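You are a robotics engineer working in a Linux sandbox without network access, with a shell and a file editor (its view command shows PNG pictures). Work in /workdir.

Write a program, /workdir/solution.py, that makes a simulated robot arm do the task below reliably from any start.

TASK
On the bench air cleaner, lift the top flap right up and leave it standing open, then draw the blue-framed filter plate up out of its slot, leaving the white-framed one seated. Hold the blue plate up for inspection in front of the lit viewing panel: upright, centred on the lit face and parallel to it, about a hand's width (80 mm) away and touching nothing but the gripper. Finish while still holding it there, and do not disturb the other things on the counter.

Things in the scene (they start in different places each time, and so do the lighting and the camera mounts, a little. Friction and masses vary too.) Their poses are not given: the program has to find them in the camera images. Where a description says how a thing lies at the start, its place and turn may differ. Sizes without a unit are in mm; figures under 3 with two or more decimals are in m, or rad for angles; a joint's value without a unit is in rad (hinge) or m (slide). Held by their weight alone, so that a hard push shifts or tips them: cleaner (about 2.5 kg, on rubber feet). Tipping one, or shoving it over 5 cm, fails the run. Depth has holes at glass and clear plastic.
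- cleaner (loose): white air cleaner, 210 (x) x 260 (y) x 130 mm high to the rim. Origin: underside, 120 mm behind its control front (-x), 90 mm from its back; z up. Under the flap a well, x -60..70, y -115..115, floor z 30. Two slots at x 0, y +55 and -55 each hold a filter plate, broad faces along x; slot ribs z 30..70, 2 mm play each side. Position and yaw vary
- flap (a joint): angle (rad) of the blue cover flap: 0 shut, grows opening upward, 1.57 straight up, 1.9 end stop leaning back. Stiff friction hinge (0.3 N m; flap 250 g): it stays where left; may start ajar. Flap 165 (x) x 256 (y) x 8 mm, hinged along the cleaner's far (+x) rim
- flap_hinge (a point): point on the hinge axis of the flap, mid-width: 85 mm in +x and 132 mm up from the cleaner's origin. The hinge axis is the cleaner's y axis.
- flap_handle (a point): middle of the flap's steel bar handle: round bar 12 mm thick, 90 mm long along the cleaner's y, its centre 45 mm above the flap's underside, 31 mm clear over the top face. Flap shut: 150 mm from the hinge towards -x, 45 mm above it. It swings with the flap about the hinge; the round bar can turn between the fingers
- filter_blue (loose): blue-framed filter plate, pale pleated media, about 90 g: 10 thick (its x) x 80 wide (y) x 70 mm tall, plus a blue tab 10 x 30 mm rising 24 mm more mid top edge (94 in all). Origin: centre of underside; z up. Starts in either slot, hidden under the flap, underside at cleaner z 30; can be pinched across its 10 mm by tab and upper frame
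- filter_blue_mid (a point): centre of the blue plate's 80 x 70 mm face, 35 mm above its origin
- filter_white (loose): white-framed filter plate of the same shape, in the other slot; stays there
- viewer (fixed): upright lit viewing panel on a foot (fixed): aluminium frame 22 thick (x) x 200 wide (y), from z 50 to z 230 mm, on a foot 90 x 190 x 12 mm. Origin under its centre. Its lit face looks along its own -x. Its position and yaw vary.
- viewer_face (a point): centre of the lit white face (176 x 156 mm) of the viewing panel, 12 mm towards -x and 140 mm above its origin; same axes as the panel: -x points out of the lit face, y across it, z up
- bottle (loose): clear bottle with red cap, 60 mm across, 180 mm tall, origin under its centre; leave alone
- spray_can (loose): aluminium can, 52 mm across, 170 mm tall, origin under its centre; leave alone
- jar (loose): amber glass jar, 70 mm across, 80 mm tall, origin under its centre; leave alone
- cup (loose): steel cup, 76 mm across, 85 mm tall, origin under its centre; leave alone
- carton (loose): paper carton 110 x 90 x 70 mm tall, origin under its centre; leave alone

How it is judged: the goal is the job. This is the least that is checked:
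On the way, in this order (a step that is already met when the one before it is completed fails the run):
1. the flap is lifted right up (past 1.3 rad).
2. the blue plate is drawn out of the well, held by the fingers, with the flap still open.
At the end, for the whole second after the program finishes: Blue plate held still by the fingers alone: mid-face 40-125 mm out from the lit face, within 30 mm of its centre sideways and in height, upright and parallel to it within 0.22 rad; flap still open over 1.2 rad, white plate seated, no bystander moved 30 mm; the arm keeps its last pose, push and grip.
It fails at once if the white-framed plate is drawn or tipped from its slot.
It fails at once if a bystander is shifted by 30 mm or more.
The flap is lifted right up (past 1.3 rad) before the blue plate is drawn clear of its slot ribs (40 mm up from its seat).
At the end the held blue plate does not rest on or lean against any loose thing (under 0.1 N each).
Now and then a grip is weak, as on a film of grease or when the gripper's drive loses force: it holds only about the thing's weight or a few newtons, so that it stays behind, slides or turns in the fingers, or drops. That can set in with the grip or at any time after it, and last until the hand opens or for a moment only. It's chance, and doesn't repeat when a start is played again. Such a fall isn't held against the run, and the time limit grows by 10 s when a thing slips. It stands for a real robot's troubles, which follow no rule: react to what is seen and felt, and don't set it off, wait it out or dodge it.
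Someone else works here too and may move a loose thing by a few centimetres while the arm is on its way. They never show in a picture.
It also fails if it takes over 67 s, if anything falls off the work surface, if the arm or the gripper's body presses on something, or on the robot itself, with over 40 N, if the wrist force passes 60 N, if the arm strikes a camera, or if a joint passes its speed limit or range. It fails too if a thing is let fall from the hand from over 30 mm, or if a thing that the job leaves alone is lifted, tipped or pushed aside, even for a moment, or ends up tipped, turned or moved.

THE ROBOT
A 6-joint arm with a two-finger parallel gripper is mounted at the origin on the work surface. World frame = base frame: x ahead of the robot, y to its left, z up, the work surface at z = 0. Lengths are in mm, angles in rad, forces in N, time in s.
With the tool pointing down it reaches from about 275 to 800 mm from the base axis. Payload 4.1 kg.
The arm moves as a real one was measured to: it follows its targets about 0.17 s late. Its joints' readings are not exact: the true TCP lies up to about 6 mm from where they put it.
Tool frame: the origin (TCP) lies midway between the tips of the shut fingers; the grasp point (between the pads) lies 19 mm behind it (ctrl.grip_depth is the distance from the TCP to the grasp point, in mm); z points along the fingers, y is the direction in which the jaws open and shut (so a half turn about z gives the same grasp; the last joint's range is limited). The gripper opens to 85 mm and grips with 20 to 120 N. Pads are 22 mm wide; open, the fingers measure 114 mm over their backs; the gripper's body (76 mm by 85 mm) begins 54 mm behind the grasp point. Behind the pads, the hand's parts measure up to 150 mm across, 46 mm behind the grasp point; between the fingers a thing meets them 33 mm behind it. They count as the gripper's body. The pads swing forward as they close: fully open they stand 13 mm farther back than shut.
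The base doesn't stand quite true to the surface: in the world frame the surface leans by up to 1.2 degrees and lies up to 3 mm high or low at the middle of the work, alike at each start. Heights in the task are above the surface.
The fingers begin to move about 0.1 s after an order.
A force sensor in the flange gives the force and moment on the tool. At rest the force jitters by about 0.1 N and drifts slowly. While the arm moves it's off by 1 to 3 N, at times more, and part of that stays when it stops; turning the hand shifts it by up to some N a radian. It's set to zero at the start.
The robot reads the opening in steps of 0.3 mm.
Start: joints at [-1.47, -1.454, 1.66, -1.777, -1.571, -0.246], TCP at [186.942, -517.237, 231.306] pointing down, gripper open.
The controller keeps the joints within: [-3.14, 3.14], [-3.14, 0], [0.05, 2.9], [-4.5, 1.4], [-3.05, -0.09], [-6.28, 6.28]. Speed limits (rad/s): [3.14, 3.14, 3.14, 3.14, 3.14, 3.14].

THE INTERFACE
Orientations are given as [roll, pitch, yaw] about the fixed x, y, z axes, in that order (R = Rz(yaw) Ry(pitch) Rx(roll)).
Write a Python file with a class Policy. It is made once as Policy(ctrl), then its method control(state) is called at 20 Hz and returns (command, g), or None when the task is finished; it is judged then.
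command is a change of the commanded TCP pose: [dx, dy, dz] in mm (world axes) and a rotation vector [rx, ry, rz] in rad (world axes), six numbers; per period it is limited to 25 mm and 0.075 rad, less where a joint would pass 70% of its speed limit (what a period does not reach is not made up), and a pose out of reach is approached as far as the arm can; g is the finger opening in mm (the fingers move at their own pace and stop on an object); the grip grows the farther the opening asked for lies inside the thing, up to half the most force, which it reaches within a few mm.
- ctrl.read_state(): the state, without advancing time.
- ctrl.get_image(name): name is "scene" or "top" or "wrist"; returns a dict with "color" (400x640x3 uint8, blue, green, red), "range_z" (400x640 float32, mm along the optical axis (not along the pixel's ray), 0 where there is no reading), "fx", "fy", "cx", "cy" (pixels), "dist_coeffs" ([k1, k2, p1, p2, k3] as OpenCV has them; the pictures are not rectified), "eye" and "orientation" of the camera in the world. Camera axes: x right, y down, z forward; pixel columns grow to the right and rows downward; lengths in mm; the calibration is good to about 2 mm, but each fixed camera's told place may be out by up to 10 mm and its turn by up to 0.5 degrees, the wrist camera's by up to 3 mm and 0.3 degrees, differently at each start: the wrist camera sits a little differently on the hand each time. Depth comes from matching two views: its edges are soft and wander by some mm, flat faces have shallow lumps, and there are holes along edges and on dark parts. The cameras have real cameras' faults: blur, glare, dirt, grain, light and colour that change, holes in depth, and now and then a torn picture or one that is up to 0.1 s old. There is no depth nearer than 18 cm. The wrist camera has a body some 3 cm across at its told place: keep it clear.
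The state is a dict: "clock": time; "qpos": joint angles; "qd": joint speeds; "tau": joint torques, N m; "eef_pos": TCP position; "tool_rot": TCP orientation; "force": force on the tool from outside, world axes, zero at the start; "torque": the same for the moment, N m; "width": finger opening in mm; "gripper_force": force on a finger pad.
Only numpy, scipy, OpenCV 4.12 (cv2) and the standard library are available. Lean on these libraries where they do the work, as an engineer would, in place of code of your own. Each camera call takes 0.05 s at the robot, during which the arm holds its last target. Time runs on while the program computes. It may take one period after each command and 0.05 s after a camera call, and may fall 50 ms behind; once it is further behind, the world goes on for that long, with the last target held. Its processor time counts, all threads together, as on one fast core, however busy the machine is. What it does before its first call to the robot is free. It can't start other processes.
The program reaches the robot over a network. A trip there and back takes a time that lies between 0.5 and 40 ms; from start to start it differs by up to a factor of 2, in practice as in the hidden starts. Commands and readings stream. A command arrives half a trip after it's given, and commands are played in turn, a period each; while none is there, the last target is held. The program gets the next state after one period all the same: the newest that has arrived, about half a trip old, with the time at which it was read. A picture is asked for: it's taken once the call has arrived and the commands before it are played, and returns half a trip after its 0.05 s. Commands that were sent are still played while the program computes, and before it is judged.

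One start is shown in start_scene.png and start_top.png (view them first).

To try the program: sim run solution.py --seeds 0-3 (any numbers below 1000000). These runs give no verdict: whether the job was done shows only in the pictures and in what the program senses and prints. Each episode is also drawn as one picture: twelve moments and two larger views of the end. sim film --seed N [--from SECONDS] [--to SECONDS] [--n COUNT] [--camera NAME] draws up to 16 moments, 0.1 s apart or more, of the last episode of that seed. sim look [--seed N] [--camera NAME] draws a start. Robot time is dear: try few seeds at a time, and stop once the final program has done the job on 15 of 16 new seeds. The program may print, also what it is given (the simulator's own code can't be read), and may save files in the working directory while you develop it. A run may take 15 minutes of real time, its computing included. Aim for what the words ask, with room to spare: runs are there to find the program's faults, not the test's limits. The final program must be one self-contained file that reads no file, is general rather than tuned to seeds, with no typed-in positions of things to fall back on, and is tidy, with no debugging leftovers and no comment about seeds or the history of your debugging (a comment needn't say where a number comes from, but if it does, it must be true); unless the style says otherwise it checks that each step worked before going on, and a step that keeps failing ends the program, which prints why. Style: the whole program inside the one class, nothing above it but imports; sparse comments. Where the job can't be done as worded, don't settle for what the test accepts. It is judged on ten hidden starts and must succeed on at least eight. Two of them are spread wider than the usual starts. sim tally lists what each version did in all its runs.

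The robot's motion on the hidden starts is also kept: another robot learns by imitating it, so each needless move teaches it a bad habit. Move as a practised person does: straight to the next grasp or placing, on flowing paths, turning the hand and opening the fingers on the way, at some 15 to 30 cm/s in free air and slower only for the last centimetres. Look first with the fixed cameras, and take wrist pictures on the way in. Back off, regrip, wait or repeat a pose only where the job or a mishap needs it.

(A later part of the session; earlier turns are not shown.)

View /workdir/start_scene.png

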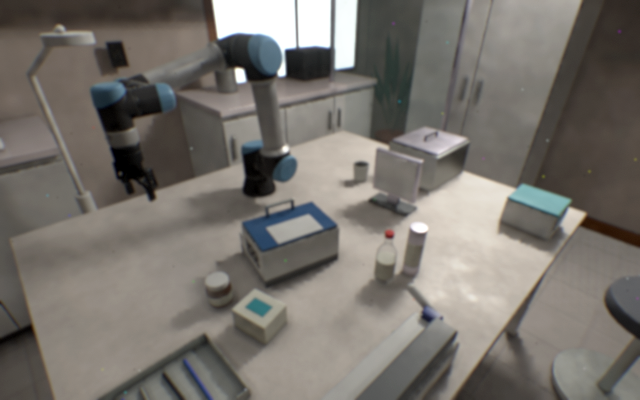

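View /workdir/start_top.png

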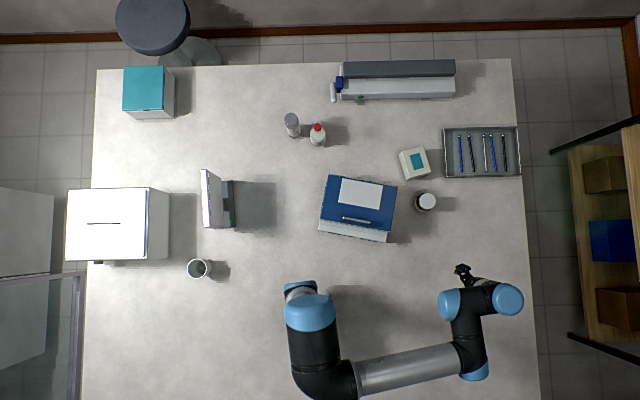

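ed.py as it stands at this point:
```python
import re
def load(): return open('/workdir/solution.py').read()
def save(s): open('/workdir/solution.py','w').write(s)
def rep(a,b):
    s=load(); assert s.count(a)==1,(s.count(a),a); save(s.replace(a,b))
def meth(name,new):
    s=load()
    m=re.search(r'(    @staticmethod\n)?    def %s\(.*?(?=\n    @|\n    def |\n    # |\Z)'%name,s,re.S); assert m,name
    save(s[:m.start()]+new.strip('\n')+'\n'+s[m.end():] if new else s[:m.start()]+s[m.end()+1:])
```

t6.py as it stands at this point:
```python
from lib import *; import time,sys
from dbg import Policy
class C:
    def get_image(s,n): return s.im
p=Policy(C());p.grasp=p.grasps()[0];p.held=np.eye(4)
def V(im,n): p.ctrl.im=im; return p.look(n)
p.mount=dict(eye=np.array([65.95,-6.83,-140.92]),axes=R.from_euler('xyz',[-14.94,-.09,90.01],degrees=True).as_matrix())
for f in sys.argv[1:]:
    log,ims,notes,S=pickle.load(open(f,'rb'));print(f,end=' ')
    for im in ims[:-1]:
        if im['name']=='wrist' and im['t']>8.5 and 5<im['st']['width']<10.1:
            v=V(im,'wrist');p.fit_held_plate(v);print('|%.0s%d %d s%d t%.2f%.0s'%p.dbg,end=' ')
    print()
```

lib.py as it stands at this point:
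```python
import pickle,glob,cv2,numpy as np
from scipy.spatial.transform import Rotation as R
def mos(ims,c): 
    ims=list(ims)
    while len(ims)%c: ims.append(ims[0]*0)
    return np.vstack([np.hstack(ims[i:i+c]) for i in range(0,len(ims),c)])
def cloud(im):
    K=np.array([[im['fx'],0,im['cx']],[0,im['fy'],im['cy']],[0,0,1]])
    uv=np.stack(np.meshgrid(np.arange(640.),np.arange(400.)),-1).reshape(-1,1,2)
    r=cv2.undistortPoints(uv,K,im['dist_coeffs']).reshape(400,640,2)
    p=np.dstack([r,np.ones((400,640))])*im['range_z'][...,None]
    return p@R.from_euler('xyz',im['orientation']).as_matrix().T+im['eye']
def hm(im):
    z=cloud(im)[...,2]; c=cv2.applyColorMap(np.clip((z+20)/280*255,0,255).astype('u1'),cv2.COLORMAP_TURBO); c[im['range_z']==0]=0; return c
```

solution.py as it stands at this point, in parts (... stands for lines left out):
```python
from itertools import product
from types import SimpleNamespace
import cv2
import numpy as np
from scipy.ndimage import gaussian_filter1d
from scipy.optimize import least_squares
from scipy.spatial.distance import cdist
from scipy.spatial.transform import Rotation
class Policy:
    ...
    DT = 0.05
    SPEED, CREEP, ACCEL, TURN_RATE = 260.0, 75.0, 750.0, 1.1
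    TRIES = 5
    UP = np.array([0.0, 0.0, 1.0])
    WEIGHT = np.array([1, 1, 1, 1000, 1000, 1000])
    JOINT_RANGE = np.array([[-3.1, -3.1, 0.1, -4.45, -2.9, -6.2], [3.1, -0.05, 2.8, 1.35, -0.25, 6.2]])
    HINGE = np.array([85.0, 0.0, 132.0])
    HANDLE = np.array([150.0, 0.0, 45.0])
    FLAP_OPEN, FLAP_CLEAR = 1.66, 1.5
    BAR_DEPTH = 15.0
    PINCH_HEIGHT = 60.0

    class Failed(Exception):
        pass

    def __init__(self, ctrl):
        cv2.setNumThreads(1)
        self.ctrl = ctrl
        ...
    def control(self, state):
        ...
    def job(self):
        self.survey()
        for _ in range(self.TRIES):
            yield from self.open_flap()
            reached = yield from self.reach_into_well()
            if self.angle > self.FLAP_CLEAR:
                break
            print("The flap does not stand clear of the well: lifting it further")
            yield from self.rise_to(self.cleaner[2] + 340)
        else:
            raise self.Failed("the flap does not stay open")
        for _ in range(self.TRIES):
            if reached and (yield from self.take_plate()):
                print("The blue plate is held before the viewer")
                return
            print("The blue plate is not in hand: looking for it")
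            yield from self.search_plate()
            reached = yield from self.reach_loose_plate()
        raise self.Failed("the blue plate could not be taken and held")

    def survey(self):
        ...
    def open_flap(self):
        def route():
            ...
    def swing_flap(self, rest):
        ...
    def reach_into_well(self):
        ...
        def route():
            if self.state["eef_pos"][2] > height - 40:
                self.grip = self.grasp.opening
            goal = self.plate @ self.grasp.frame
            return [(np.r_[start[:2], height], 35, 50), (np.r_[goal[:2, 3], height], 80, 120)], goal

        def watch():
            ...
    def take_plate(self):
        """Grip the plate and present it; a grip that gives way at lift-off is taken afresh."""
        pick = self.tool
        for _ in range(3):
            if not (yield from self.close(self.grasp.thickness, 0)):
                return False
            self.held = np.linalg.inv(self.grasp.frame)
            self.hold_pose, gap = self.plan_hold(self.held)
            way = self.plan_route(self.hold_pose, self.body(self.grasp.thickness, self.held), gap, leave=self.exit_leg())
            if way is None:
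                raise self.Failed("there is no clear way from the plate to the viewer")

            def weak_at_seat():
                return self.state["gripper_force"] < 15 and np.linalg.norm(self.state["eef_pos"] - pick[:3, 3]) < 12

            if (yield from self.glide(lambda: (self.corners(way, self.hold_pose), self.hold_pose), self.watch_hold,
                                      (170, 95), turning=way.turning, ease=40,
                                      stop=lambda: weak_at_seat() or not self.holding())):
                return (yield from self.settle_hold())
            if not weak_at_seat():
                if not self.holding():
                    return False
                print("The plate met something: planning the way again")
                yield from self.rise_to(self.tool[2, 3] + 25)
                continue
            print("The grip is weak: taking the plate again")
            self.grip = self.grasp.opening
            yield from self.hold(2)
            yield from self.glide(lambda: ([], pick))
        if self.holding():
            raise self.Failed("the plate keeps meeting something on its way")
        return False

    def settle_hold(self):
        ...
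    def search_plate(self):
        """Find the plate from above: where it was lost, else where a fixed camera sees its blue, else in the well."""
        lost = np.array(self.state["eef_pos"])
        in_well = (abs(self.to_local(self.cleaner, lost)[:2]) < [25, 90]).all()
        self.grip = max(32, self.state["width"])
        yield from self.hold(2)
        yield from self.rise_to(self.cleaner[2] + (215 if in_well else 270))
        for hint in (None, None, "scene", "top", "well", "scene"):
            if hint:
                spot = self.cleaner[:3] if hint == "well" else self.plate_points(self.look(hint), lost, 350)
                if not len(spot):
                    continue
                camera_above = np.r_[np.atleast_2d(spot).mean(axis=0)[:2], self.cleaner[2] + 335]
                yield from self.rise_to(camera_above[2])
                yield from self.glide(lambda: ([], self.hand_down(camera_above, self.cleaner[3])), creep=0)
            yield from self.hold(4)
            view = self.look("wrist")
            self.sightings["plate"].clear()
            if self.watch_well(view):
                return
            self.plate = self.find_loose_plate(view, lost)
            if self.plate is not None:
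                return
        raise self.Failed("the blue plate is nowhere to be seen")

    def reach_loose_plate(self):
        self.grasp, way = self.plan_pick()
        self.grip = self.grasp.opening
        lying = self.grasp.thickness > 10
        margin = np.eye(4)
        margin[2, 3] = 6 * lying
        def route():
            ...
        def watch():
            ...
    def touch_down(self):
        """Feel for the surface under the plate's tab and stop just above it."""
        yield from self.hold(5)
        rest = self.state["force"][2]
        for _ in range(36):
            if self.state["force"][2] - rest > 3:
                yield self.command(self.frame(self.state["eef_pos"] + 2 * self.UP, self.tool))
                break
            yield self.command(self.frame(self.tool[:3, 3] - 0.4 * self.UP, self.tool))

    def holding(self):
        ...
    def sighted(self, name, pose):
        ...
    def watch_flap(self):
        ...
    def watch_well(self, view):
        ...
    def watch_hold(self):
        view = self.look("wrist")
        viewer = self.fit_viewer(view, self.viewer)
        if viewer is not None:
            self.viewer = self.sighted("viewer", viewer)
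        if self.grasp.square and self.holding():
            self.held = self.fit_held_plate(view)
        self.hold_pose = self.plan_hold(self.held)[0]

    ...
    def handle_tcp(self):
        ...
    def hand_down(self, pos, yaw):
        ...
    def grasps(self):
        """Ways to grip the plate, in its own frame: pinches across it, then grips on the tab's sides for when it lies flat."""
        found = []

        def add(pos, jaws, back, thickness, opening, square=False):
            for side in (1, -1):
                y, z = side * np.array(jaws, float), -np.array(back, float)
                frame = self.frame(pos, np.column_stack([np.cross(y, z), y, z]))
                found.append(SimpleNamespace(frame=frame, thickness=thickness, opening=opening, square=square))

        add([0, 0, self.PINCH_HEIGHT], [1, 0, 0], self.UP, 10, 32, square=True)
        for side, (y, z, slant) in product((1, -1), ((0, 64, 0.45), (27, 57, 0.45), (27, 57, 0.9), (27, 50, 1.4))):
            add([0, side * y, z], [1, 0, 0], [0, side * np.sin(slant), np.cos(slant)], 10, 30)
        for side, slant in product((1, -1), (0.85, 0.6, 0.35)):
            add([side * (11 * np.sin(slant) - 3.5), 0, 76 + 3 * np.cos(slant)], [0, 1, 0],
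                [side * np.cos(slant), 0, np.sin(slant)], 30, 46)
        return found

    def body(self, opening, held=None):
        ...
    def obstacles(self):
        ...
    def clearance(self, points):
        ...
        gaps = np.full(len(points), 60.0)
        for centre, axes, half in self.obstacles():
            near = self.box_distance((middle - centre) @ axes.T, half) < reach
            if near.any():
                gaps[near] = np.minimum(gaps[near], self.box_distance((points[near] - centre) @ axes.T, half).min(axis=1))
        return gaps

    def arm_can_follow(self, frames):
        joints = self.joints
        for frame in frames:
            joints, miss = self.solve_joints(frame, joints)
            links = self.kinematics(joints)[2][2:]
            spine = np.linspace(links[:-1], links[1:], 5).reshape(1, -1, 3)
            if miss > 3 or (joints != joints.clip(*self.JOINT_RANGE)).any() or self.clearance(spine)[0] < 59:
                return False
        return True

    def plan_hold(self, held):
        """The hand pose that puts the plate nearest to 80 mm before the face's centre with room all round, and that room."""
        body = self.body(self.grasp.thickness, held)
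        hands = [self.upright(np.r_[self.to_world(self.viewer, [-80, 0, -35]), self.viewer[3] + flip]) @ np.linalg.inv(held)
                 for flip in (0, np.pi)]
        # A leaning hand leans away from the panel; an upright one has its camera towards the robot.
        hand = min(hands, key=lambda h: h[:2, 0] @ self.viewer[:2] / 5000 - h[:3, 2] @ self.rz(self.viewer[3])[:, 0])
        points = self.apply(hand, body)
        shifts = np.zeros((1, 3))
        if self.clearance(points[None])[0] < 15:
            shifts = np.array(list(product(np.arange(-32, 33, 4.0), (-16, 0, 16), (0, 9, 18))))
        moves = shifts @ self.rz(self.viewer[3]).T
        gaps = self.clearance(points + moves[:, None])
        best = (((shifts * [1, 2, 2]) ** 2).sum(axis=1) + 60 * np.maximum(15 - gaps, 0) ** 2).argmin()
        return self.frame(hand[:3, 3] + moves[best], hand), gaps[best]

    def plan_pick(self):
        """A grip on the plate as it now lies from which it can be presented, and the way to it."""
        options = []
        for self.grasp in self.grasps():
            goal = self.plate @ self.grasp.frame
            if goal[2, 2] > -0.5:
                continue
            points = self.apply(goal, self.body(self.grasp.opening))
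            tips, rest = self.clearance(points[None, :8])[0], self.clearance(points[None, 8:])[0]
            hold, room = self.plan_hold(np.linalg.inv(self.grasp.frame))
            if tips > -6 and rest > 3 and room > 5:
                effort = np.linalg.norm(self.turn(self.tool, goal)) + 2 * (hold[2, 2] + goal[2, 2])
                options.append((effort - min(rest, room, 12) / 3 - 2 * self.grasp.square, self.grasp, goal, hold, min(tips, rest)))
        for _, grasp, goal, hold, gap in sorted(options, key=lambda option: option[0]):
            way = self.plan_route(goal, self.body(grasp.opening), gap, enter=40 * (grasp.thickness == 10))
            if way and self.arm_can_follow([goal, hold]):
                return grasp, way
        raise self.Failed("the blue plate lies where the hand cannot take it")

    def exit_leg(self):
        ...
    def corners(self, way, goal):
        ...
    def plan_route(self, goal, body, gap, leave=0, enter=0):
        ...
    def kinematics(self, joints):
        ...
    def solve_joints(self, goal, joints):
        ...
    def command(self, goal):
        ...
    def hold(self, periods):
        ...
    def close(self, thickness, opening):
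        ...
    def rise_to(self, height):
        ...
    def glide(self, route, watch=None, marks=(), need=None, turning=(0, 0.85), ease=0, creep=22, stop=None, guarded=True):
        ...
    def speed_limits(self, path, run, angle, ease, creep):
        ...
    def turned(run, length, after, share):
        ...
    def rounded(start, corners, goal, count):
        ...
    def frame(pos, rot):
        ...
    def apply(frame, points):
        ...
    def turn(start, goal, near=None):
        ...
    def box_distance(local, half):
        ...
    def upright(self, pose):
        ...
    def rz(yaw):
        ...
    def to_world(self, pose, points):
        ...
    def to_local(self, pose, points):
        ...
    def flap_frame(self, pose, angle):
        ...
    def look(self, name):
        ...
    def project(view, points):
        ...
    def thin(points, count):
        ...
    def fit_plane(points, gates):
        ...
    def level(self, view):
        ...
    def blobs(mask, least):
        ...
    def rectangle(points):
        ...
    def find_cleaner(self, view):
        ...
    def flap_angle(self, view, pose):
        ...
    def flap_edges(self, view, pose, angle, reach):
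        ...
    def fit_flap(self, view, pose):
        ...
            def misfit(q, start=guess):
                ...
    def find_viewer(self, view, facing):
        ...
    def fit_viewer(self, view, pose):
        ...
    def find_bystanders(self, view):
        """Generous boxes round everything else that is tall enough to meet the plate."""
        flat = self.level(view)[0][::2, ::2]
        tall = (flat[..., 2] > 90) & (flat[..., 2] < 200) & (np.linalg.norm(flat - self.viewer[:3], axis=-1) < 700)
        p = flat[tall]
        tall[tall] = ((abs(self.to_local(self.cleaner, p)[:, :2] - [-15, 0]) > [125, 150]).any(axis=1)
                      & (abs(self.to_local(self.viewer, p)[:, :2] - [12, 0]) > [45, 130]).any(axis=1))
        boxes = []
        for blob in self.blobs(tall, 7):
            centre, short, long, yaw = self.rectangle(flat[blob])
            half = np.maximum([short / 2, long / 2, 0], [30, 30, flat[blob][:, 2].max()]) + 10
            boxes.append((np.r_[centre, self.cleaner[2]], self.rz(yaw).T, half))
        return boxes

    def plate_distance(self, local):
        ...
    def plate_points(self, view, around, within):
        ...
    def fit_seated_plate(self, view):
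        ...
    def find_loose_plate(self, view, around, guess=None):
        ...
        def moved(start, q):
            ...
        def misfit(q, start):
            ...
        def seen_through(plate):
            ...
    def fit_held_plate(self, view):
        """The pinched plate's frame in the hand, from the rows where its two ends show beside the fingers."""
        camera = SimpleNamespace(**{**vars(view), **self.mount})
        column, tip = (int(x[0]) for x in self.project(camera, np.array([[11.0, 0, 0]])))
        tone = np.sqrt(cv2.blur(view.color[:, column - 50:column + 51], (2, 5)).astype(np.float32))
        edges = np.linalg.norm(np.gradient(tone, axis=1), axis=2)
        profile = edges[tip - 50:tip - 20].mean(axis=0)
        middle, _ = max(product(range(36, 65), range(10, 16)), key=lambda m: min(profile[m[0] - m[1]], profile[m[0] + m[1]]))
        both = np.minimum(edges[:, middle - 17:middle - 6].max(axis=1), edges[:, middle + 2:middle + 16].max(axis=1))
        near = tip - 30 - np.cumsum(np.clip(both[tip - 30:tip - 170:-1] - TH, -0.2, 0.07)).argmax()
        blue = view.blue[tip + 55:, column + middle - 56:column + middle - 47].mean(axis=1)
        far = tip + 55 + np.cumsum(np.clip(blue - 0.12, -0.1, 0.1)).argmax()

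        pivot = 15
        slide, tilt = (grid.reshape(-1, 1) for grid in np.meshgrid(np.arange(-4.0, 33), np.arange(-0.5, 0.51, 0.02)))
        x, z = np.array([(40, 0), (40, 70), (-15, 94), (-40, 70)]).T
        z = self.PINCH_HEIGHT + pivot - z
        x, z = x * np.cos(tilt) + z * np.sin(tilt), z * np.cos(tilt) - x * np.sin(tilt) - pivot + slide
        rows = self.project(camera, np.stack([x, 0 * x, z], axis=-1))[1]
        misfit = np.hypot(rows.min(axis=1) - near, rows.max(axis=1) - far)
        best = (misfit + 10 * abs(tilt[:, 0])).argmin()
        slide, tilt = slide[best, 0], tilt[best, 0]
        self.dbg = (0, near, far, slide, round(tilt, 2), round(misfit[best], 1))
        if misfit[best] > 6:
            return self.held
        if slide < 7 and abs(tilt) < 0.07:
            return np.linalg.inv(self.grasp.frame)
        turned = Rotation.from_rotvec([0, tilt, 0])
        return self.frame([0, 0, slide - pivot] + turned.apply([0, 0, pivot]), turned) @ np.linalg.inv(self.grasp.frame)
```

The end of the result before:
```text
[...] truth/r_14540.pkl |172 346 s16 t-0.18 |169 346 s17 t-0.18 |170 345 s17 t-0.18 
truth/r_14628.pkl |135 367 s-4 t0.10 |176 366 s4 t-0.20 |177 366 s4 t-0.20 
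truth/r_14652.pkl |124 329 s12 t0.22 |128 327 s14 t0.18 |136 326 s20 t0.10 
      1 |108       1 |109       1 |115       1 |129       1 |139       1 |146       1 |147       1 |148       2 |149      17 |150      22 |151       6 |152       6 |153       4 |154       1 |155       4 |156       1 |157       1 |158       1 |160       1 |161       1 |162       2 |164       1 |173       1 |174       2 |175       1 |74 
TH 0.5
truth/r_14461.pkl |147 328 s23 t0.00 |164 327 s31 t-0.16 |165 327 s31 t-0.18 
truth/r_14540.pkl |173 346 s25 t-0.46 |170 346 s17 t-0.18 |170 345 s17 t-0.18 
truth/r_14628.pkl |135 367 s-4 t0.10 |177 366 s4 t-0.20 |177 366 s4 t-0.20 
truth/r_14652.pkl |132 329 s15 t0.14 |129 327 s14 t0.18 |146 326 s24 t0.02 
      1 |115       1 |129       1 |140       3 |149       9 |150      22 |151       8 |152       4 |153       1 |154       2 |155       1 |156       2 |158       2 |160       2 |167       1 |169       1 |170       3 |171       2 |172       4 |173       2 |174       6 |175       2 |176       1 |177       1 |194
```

```bash
cd /workdir; python3 - <<'E'
from ed import *
s=load()
a=s.index("        near = tip - 30 -");b=s.index("        far = tip + 55")
s=s[:a]+'''        blue = view.blue[:, column + middle - 56:column + middle - 47].mean(axis=1)
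        beside = view.blue[:, [column + middle - 72, column + middle - 28]].mean(axis=1)
        solid = np.minimum(both - 0.22, 4 * (blue - beside - TH))
        near = tip - 30 - np.cumsum(solid[tip - 30:tip - 170:-1].clip(-0.2, 0.07)).argmax()
'''+s[b:].replace("np.clip(blue - 0.12, -0.1, 0.1)","(blue[tip + 55:] - 0.12).clip(-0.1, 0.1)")
save(s)
E
for th in 0.01 0.025 0.04; do echo TH $th; sed "s/- TH)/- $th)/" solution.py > dbg.py; python3 t6.py truth/* old/* > o.txt; head -4 o.txt; tail -n +5 o.txt | grep -o '|[0-9]*' | sort | uniq -c | tr '\n' ' '; echo; done; cat o.txt
```

```text
TH 0.01
truth/r_14461.pkl |146 328 s22 t0.02 |147 327 s24 t0.00 |148 327 s24 t0.00 
truth/r_14540.pkl |170 346 s17 t-0.18 |169 346 s17 t-0.18 |169 345 s18 t-0.18 
truth/r_14628.pkl |175 367 s4 t-0.20 |176 366 s4 t-0.20 |177 366 s4 t-0.20 
truth/r_14652.pkl |118 329 s12 t0.28 |127 327 s13 t0.20 |128 326 s15 t0.18 
      1 |106       2 |146       1 |147       2 |148      11 |149      28 |150      15 |151      14 |152       5 |153       2 |154       1 |155 
TH 0.025
truth/r_14461.pkl |147 328 s23 t0.00 |147 327 s24 t0.00 |148 327 s24 t0.00 
truth/r_14540.pkl |170 346 s17 t-0.18 |169 346 s17 t-0.18 |169 345 s18 t-0.18 
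truth/r_14628.pkl |177 367 s4 t-0.20 |177 366 s4 t-0.20 |177 366 s4 t-0.20 
truth/r_14652.pkl |121 329 s12 t0.24 |127 327 s13 t0.20 |128 326 s15 t0.18 
      4 |148       7 |149      11 |150      28 |151      20 |152       9 |153       2 |154       1 |155 
TH 0.04
truth/r_14461.pkl |148 328 s23 t0.00 |147 327 s24 t0.00 |148 327 s24 t0.00 
truth/r_14540.pkl |170 346 s17 t-0.18 |169 346 s17 t-0.18 |169 345 s18 t-0.18 
truth/r_14628.pkl |177 367 s4 t-0.20 |177 366 s4 t-0.20 |177 366 s4 t-0.20 
truth/r_14652.pkl |123 329 s12 t0.22 |127 327 s13 t0.20 |128 326 s15 t0.18 
      1 |148       5 |149       7 |150      17 |151      33 |152      11 |153       3 |154       1 |155       1 |164       1 |167       1 |173       1 |210 
truth/r_14461.pkl |148 328 s23 t0.00 |147 327 s24 t0.00 |148 327 s24 t0.00 
truth/r_14540.pkl |170 346 s17 t-0.18 |169 346 s17 t-0.18 |169 345 s18 t-0.18 
truth/r_14628.pkl |177 367 s4 t-0.20 |177 366 s4 t-0.20 |177 366 s4 t-0.20 
truth/r_14652.pkl |123 329 s12 t0.22 |127 327 s13 t0.20 |128 326 s15 t0.18 
old/r_14331.pkl |152 362 s-1 t0.00 |151 361 s-2 t0.02 |152 361 s-1 t0.00 
old/r_14350.pkl |151 359 s1 t0.00 |150 359 s0 t0.02 |149 359 s0 t0.02 |173 358 s10 t-0.22 
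old/r_14381.pkl |151 356 s3 t0.00 |154 357 s3 t-0.02 |151 356 s3 t0.00 
old/r_14435.pkl |152 350 s6 t0.00 |152 350 s6 t0.00 |152 350 s6 t0.00 |152 349 s7 t0.00 
old/r_14439.pkl |151 357 s2 t0.00 |151 356 s3 t0.00 |151 356 s3 t0.00 
old/r_14461.pkl |152 354 s4 t0.00 |152 352 s5 t0.00 |153 351 s7 t-0.02 |151 351 s6 t0.00 |152 351 s6 t0.00 |151 351 s6 t0.00 |152 351 s6 t0.00 |152 351 s6 t0.00 |153 351 s7 t-0.02 
old/r_14465.pkl |150 357 s1 t0.02 |152 357 s2 t0.00 |152 358 s1 t0.00 
old/r_14476.pkl |153 361 s-1 t0.00 |152 361 s-1 t0.00 |150 361 s-2 t0.02 
old/r_14485.pkl |149 359 s0 t0.02 |150 358 s0 t0.02 |152 357 s2 t0.00 |152 356 s2 t0.00 
old/r_14517.pkl |152 358 s1 t0.00 |152 358 s1 t0.00 |151 358 s1 t0.00 
old/r_14521.pkl |150 356 s1 t0.02 |151 356 s3 t0.00 |149 355 s2 t0.02 
old/r_14524.pkl |152 355 s3 t0.00 |152 355 s3 t0.00 |151 355 s3 t0.00 
old/r_14531.pkl |167 358 s7 t-0.14 |164 358 s5 t-0.10 |210 358 s13 t-0.50 |153 358 s1 t0.00 
old/r_14540.pkl |150 356 s1 t0.02 |154 357 s3 t-0.02 |152 356 s2 t0.00 
old/r_14547.pkl |152 353 s4 t0.00 |153 352 s6 t-0.02 |152 352 s5 t0.00 |151 352 s5 t0.00 
old/r_14574.pkl |153 355 s4 t-0.02 |151 354 s4 t0.00 |152 354 s4 t0.00 
old/r_14587.pkl |152 358 s1 t0.00 |152 358 s1 t0.00 |152 358 s1 t0.00 
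old/r_14613.pkl |152 357 s2 t0.00 |152 357 s2 t0.00 |152 357 s2 t0.00 
old/r_14627.pkl 
old/r_14628.pkl |152 357 s2 t0.00 |155 357 s3 t-0.02 
old/r_14628b.pkl |153 344 s11 t-0.02 |153 357 s2 t0.00 |152 357 s2 t0.00 
old/r_14635.pkl |151 357 s2 t0.00 |152 357 s2 t0.00 |150 357 s1 t0.02 
old/r_14639.pkl |153 363 s-2 t0.00 |153 363 s-2 t0.00 |151 363 s-3 t0.02 
old/r_14652.pkl |151 360 s-1 t0.02 |154 357 s3 t-0.02 |153 356 s2 t0.00 
old/r_14672.pkl |149 358 s0 t0.02 |148 356 s1 t0.04 |149 356 s2 t0.02
```

```bash
cd /workdir; python3 - <<'E'
from ed import *
s=load()
a=s.index("        pivot = 15\n        slide, tilt = (grid")
s=s[:a]+'''        slide, tilt = (grid.reshape(-1, 1) for grid in np.meshgrid(np.arange(-6.0, 33), np.arange(-0.5, 0.51, 0.02)))
        x, z = np.array([(40, 0), (40, 70), (-15, 94), (-40, 70)]).T
        z = self.PINCH_HEIGHT + self.PIVOT - z
        x, z = x * np.cos(tilt) + z * np.sin(tilt), z * np.cos(tilt) - x * np.sin(tilt) - self.PIVOT + slide
        rows = self.project(camera, np.stack([x, 0 * x, z], axis=-1))[1]
        misfit = np.hypot(rows.min(axis=1) - near, rows.max(axis=1) - far)
        best = (misfit + 10 * abs(tilt[:, 0])).argmin()
        return (slide[best, 0], tilt[best, 0]) if misfit[best] < 6 else None
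'''
s=s.replace("- TH)","- 0.02)").replace('''"""The pinched plate's frame in the hand, from the rows where its two ends show beside the fingers."""''','''"""How far the pinched plate has slid and turned, from the rows where its two ends show."""''')
s=s.replace("    PINCH_HEIGHT = 60.0\n","    PINCH_HEIGHT, PIVOT = 60.0, 15.0\n")
save(s)
rep('''        if self.grasp.square and self.holding():
            self.held = self.fit_held_plate(view)
''','''        slip = self.fit_held_plate(view) if self.grasp.square and self.holding() else None
        if slip:
            slide, tilt = (0, 0) if slip[0] < 9 and abs(slip[1]) < 0.07 else slip
            self.tilt += np.clip(tilt - self.tilt, -0.12, 0.12)  # one picture alone is not trusted with more
            turned = Rotation.from_rotvec([0, self.tilt, 0])
            moved = self.frame([0, 0, slide - self.PIVOT] + turned.apply([0, 0, self.PIVOT]), turned)
            self.held = moved @ np.linalg.inv(self.grasp.frame)
''')
rep("            self.held = np.linalg.inv(self.grasp.frame)\n","            self.held, self.tilt = np.linalg.inv(self.grasp.frame), 0.0\n")
rep("tall = (flat[..., 2] > 90) & (flat[..., 2] < 200) & (np.linalg.norm(flat - self.viewer[:3], axis=-1) < 700)",
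    "tall = ((flat[..., 2] > 40) & (flat[..., 2] < 205) & (np.hypot(flat[..., 0], flat[..., 1]) > 250)\n                & (np.linalg.norm(flat - self.viewer[:3], axis=-1) < 700))")
rep("Generous boxes round everything else that is tall enough to meet the plate.","Generous boxes round everything else that stands on the surface.")
meth('arm_can_follow','''
    def arm_can_follow(self, frames):
        """Whether the arm reaches the frames in turn, within its joints' ranges and with its wrist and forearm clear."""
        joints = self.joints
        for frame in frames:
            joints, miss = self.solve_joints(frame, joints)
            links = self.kinematics(joints)[2][2:]
            spine = np.linspace(links[:-1], links[1:], 6).reshape(1, -1, 3)
            if miss > 5 or (joints != joints.clip(*self.JOINT_RANGE)).any() or self.clearance(spine)[0] < 55:
                return False
        return True
''')
meth('plan_pick','''
    def presentable(self):
        """The grasps with which the hand and arm have room before the viewer."""
        found = []
        for grasp in self.grasps():
            hold, room = self.plan_hold(grasp, np.linalg.inv(grasp.frame))
            if hold[2, 2] < -0.3 and room > 5 and self.arm_can_follow([hold]):
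                found.append(grasp)
        return found

    def plan_pick(self, grasps):
        """The handiest of some grasps on the plate as it now lies and the way to it, or None."""
        options = []
        for grasp in grasps:
            goal = self.plate @ grasp.frame
            points = self.apply(goal, self.body(grasp.opening))
            tips, rest = self.clearance(points[None, :8])[0], self.clearance(points[None, 8:])[0]
            if goal[2, 2] < -0.5 and tips > -6 and rest > 3 and self.arm_can_follow([goal]):
                effort = np.linalg.norm(self.turn(self.tool, goal)) - min(rest, 12) / 3 - 3 * grasp.frame[2, 2] ** 2
                options.append((effort, grasp, goal, min(tips, rest)))
        for _, grasp, goal, gap in sorted(options, key=lambda option: option[0])[:4]:
            way = self.plan_route(goal, self.body(grasp.opening), gap, enter=40 * (grasp.thickness == 10))
            if way:
                return grasp, way
        return None

    def plan_rest(self, grasps):
        """The nearest free place to lay the held plate flat so that one of the grasps can take it."""
        face_up = np.sign(self.grasp.frame[0, 2])
        plates = np.array([self.frame(self.plate[:3, 3] * [1, 1, 0] + [x, y, self.cleaner[2] + 5],
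                                      Rotation.from_euler("ZY", [yaw, face_up * np.pi / 2]))
                           for x, y, yaw in product(range(-400, 201, 50), range(-300, 301, 50), np.arange(8) * np.pi / 4)])
        plates = plates[np.hypot(*plates[:, :2, 3].T) > 330]
        raised = self.frame([0, 0, 25], np.eye(3))
        room = self.clearance(self.apply(raised @ plates @ self.grasp.frame, self.body(46, self.held)))
        plates = plates[room > 20]
        effort = [np.linalg.norm(p[:3, 3] - self.plate[:3, 3]) + 50 * np.linalg.norm(self.turn(self.plate, p)) for p in plates]
        for plate in plates[np.argsort(effort)][:120]:
            for goal in (plate @ g.frame for g in grasps if g.thickness > 10 and g.frame[0, 2] * face_up > 0):
                if (self.clearance(self.apply(raised @ goal, self.body(46))[None])[0] > 20
                        and self.arm_can_follow([plate @ self.grasp.frame, goal])):
                    return plate
        raise self.Failed("there is no free place to lay the plate for a better grip")
''')
rep("def plan_hold(self, held):","def plan_hold(self, grasp, held):")
rep("body = self.body(self.grasp.thickness, held)\n        hands","body = self.body(grasp.thickness, held)\n        hands")
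rep("self.hold_pose, gap = self.plan_hold(self.held)","self.hold_pose, gap = self.plan_hold(self.grasp, self.held)")
rep("self.plan_hold(self.held)[0]","self.plan_hold(self.grasp, self.held)[0]")
rep("product((1, -1), (0.85, 0.6, 0.35))","product((1, -1), (0.85, 0.6, 0.35, 0.1))")
rep("76 + 3 * np.cos(slant)","73 + 11 * (1 - np.sin(slant))")
meth('reach_loose_plate','''
    def reach_lost_plate(self):
        """Go to a grasp on the lost plate, first laying it elsewhere if no grasp fit for presenting it has room."""
        yield from self.search_plate()
        wanted = self.presentable()
        pick = self.plan_pick(wanted)
        if pick:
            return (yield from self.reach_plate(*pick))
        pick = self.plan_pick([grasp for grasp in self.grasps() if grasp.thickness > 10])
        if pick is None:
            raise self.Failed("the blue plate lies where the hand cannot take it")
        print("The plate lies awkwardly: laying it in a free place")
        if (yield from self.reach_plate(*pick)) and (yield from self.close(self.grasp.thickness, 0)):
            self.held = np.linalg.inv(self.grasp.frame)
            goal = self.frame([0, 0, 9], np.eye(3)) @ self.plan_rest(wanted) @ self.grasp.frame
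            way = self.plan_route(goal, self.body(self.grasp.thickness, self.held), 5, leave=self.exit_leg())
            if way is None:
                raise self.Failed("there is no clear way to a free place for the plate")
            if (yield from self.glide(lambda: (self.corners(way, goal), goal), turning=way.turning, ease=40,
                                      stop=lambda: not self.holding())):
                yield from self.touch_down()
        return False

    def reach_plate(self, grasp, way):
        self.grasp, self.grip = grasp, grasp.opening
        lying = grasp.thickness > 10

        def route():
            goal = self.frame([0, 0, 4 * lying], np.eye(3)) @ self.plate @ grasp.frame
            return self.corners(way, goal), goal

        def watch():
            view = self.look("wrist")
            if not self.watch_well(view):
                plate = self.find_loose_plate(view, self.plate[:3, 3], self.plate)
                self.plate = self.plate if plate is None else plate

        if not (yield from self.glide(route, watch, (110,), turning=way.turning)):
            return False
        if lying:
            yield from self.touch_down()
        return True
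''')
rep('''            yield from self.search_plate()
            reached = yield from self.reach_loose_plate()''','''            reached = yield from self.reach_lost_plate()''')
rep('self.grip = max(32, self.state["width"])\n        yield from self.hold(2)','self.grip = self.grasp.opening\n        yield from self.hold(3)')
rep("Feel for the surface under the plate's tab and stop just above it.","Feel for the surface below and stop just above it.")
E
cat > t5.py <<'E'
from lib import *; import time,sys,collections
from solution import Policy
np.set_printoptions(precision=2,suppress=True,linewidth=200)
rng=np.random.default_rng(0);cnt=collections.Counter();T=[]
class C:
    def get_image(s,n): return s.im
def go(p,F):
    for f in np.linspace(.25,1,4):
        p.joints=p.solve_joints(p.frame(p.tool[:3,3]*(1-f)+F[:3,3]*f,R.from_rotvec(f*p.turn(p.tool,F))*R.from_matrix(p.tool[:3,:3])),p.joints)[0]
    p.tool=F
def above(p,c): go(p,p.frame(np.r_[c[:2],275],p.tool))
for f in sorted(glob.glob('old/r_*'))[int(sys.argv[1])::4]:
    log,ims,notes,S=pickle.load(open(f,'rb'))
    p=Policy(C());p.mount=dict(eye=np.array([65.95,-6.83,-140.92]),axes=R.from_euler('xyz',[-14.94,-.09,90.01],degrees=True).as_matrix())
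    p.cleaner,p.angle,p.viewer=S['cleaner'],S['angle'],S['viewer'];p.slot=55
    p.ctrl.im=[i for i in ims if i['name']=='top'][0];p.bystanders=p.find_bystanders(p.look('top'))
    row=''
    for k in range(40):
        if len(row)>=6:break
        a=p.to_world(p.cleaner,[0,130,0]);b=p.to_world(p.viewer,[-80,0,0]);c=a+(b-a)*rng.uniform(.3,1.1)+rng.normal(0,35,3);c[2]=p.cleaner[2]+5
        rot=R.from_euler('ZY',[rng.uniform(0,6.3),np.pi/2]);p.plate=p.frame(c-rot.apply([0,0,35]),rot)
        pts=p.apply(p.plate,[(-4,y,z) for y in(-40,40) for z in(0,70)]+[(-4,0,94)])
        if p.clearance(pts[None])[0]<8: continue
        p.tool=p.frame(np.r_[c[:2],270],R.from_euler('xyz',[np.pi,0,-2.3]));p.joints=p.solve_joints(p.tool,np.array([.2,-1.1,1.3,-1.7,-1.57,2.5]))[0]
        t=time.time();W=p.presentable();r='1'
        try:
            pk=p.plan_pick(W)
            if not pk:
                r='2';pk=p.plan_pick([g for g in p.grasps() if g.thickness>10])
                if not pk: raise p.Failed('n')
                p.grasp=pk[0];go(p,p.plate@p.grasp.frame);p.held=np.linalg.inv(p.grasp.frame);pl=p.plan_rest(W);goal=p.frame([0,0,9],np.eye(3))@pl@p.grasp.frame
                if not p.plan_route(goal,p.body(30,p.held),5,leave=p.exit_leg()): raise p.Failed('r')
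                go(p,goal);above(p,goal[:3,3]);p.plate=pl;pk=p.plan_pick(p.presentable())
                if not pk: raise p.Failed('s')
            g=p.grasp=pk[0];go(p,p.plate@g.frame);p.held=np.linalg.inv(g.frame)
            h,gap=p.plan_hold(g,p.held)
            if not p.plan_route(h,p.body(g.thickness,p.held),gap,leave=p.exit_leg()): r='c'
        except p.Failed as e: r=str(e)[0]
        T.append(time.time()-t);row+=r;cnt[r]+=1
    print(f,row,len(p.bystanders),[round(-g.frame[2,2],2) for g in W if g.thickness>10 and g.frame[0,2]>0] if row else '')
print(cnt,np.percentile(T,[50,90,100]))
E
for i in 0 1 2 3; do OMP_NUM_THREADS=1 python3 t5.py $i > o$i.txt 2>&1 & done; wait; cat o[0-3].txt | sed 's/np.float64//g'
```

```text
old/r_14331.pkl 1c1nc1 6 [(0.75), (0.75), (0.56), (0.56), (0.34), (0.34)]
old/r_14439.pkl 1nn121 6 [(0.75), (0.75), (0.56), (0.56), (0.34), (0.34)]
old/r_14485.pkl nnnnnn 7 [(0.75), (0.75), (0.56)]
old/r_14531.pkl nrsn12 8 [(0.75), (0.75), (0.56), (0.56)]
old/r_14587.pkl 111111 7 [(0.75), (0.75), (0.56), (0.56), (0.34), (0.34)]
old/r_14628b.pkl 1rc2nn 6 [(0.75), (0.75), (0.56), (0.56), (0.34), (0.34)]
old/r_14672.pkl nn 10 [(0.75), (0.75), (0.56), (0.56)]
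Counter({'n': 15, '1': 14, 'c': 3, '2': 3, 'r': 2, 's': 1}) [0.35 0.65 0.99]
old/r_14350.pkl  9 
old/r_14461.pkl nnnn2n 10 [(0.75), (0.75), (0.56), (0.56), (0.34), (0.34)]
old/r_14517.pkl 12cc12 7 [(0.75), (0.75), (0.56), (0.56), (0.34), (0.34)]
old/r_14540.pkl 1nnn2n 8 [(0.75), (0.75), (0.56), (0.56), (0.34), (0.34)]
old/r_14613.pkl 111n11 8 [(0.75), (0.75), (0.56), (0.56), (0.34), (0.34)]
old/r_14635.pkl 112c22 8 [(0.75), (0.75), (0.56), (0.56)]
Counter({'n': 10, '1': 10, '2': 7, 'c': 3}) [0.34 0.91 1.01]
old/r_14381.pkl 2ncn12 7 [(0.75), (0.75)]
old/r_14465.pkl rn2nnn 8 [(0.75), (0.75), (0.56), (0.56)]
old/r_14521.pkl  8 
old/r_14547.pkl s222n2 9 [(0.75), (0.75), (0.56), (0.56)]
old/r_14627.pkl 1111c2 8 [(0.75), (0.75), (0.56), (0.56), (0.34), (0.34)]
old/r_14639.pkl nnnnn2 9 [(0.75), (0.75)]
Counter({'n': 12, '2': 9, '1': 5, 'c': 2, 'r': 1, 's': 1}) [0.34 0.85 1.43]
old/r_14435.pkl 1c1ns1 7 [(0.75), (0.75), (0.56), (0.56), (0.34), (0.34)]
old/r_14476.pkl 2n22n1 9 [(0.75), (0.75), (0.56), (0.56)]
old/r_14524.pkl r12221 7 [(0.75), (0.75), (0.56), (0.56)]
old/r_14574.pkl 2nnnnn 9 [(0.75), (0.75)]
old/r_14628.pkl 122222 8 [(0.75), (0.75), (0.56), (0.56)]
old/r_14652.pkl nnnnnn 7 [(0.75), (0.75), (0.56), (0.56), (0.34), (0.34)]
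Counter({'n': 14, '2': 12, '1': 7, 'c': 1, 's': 1, 'r': 1}) [0.42 0.81 1.49]
```

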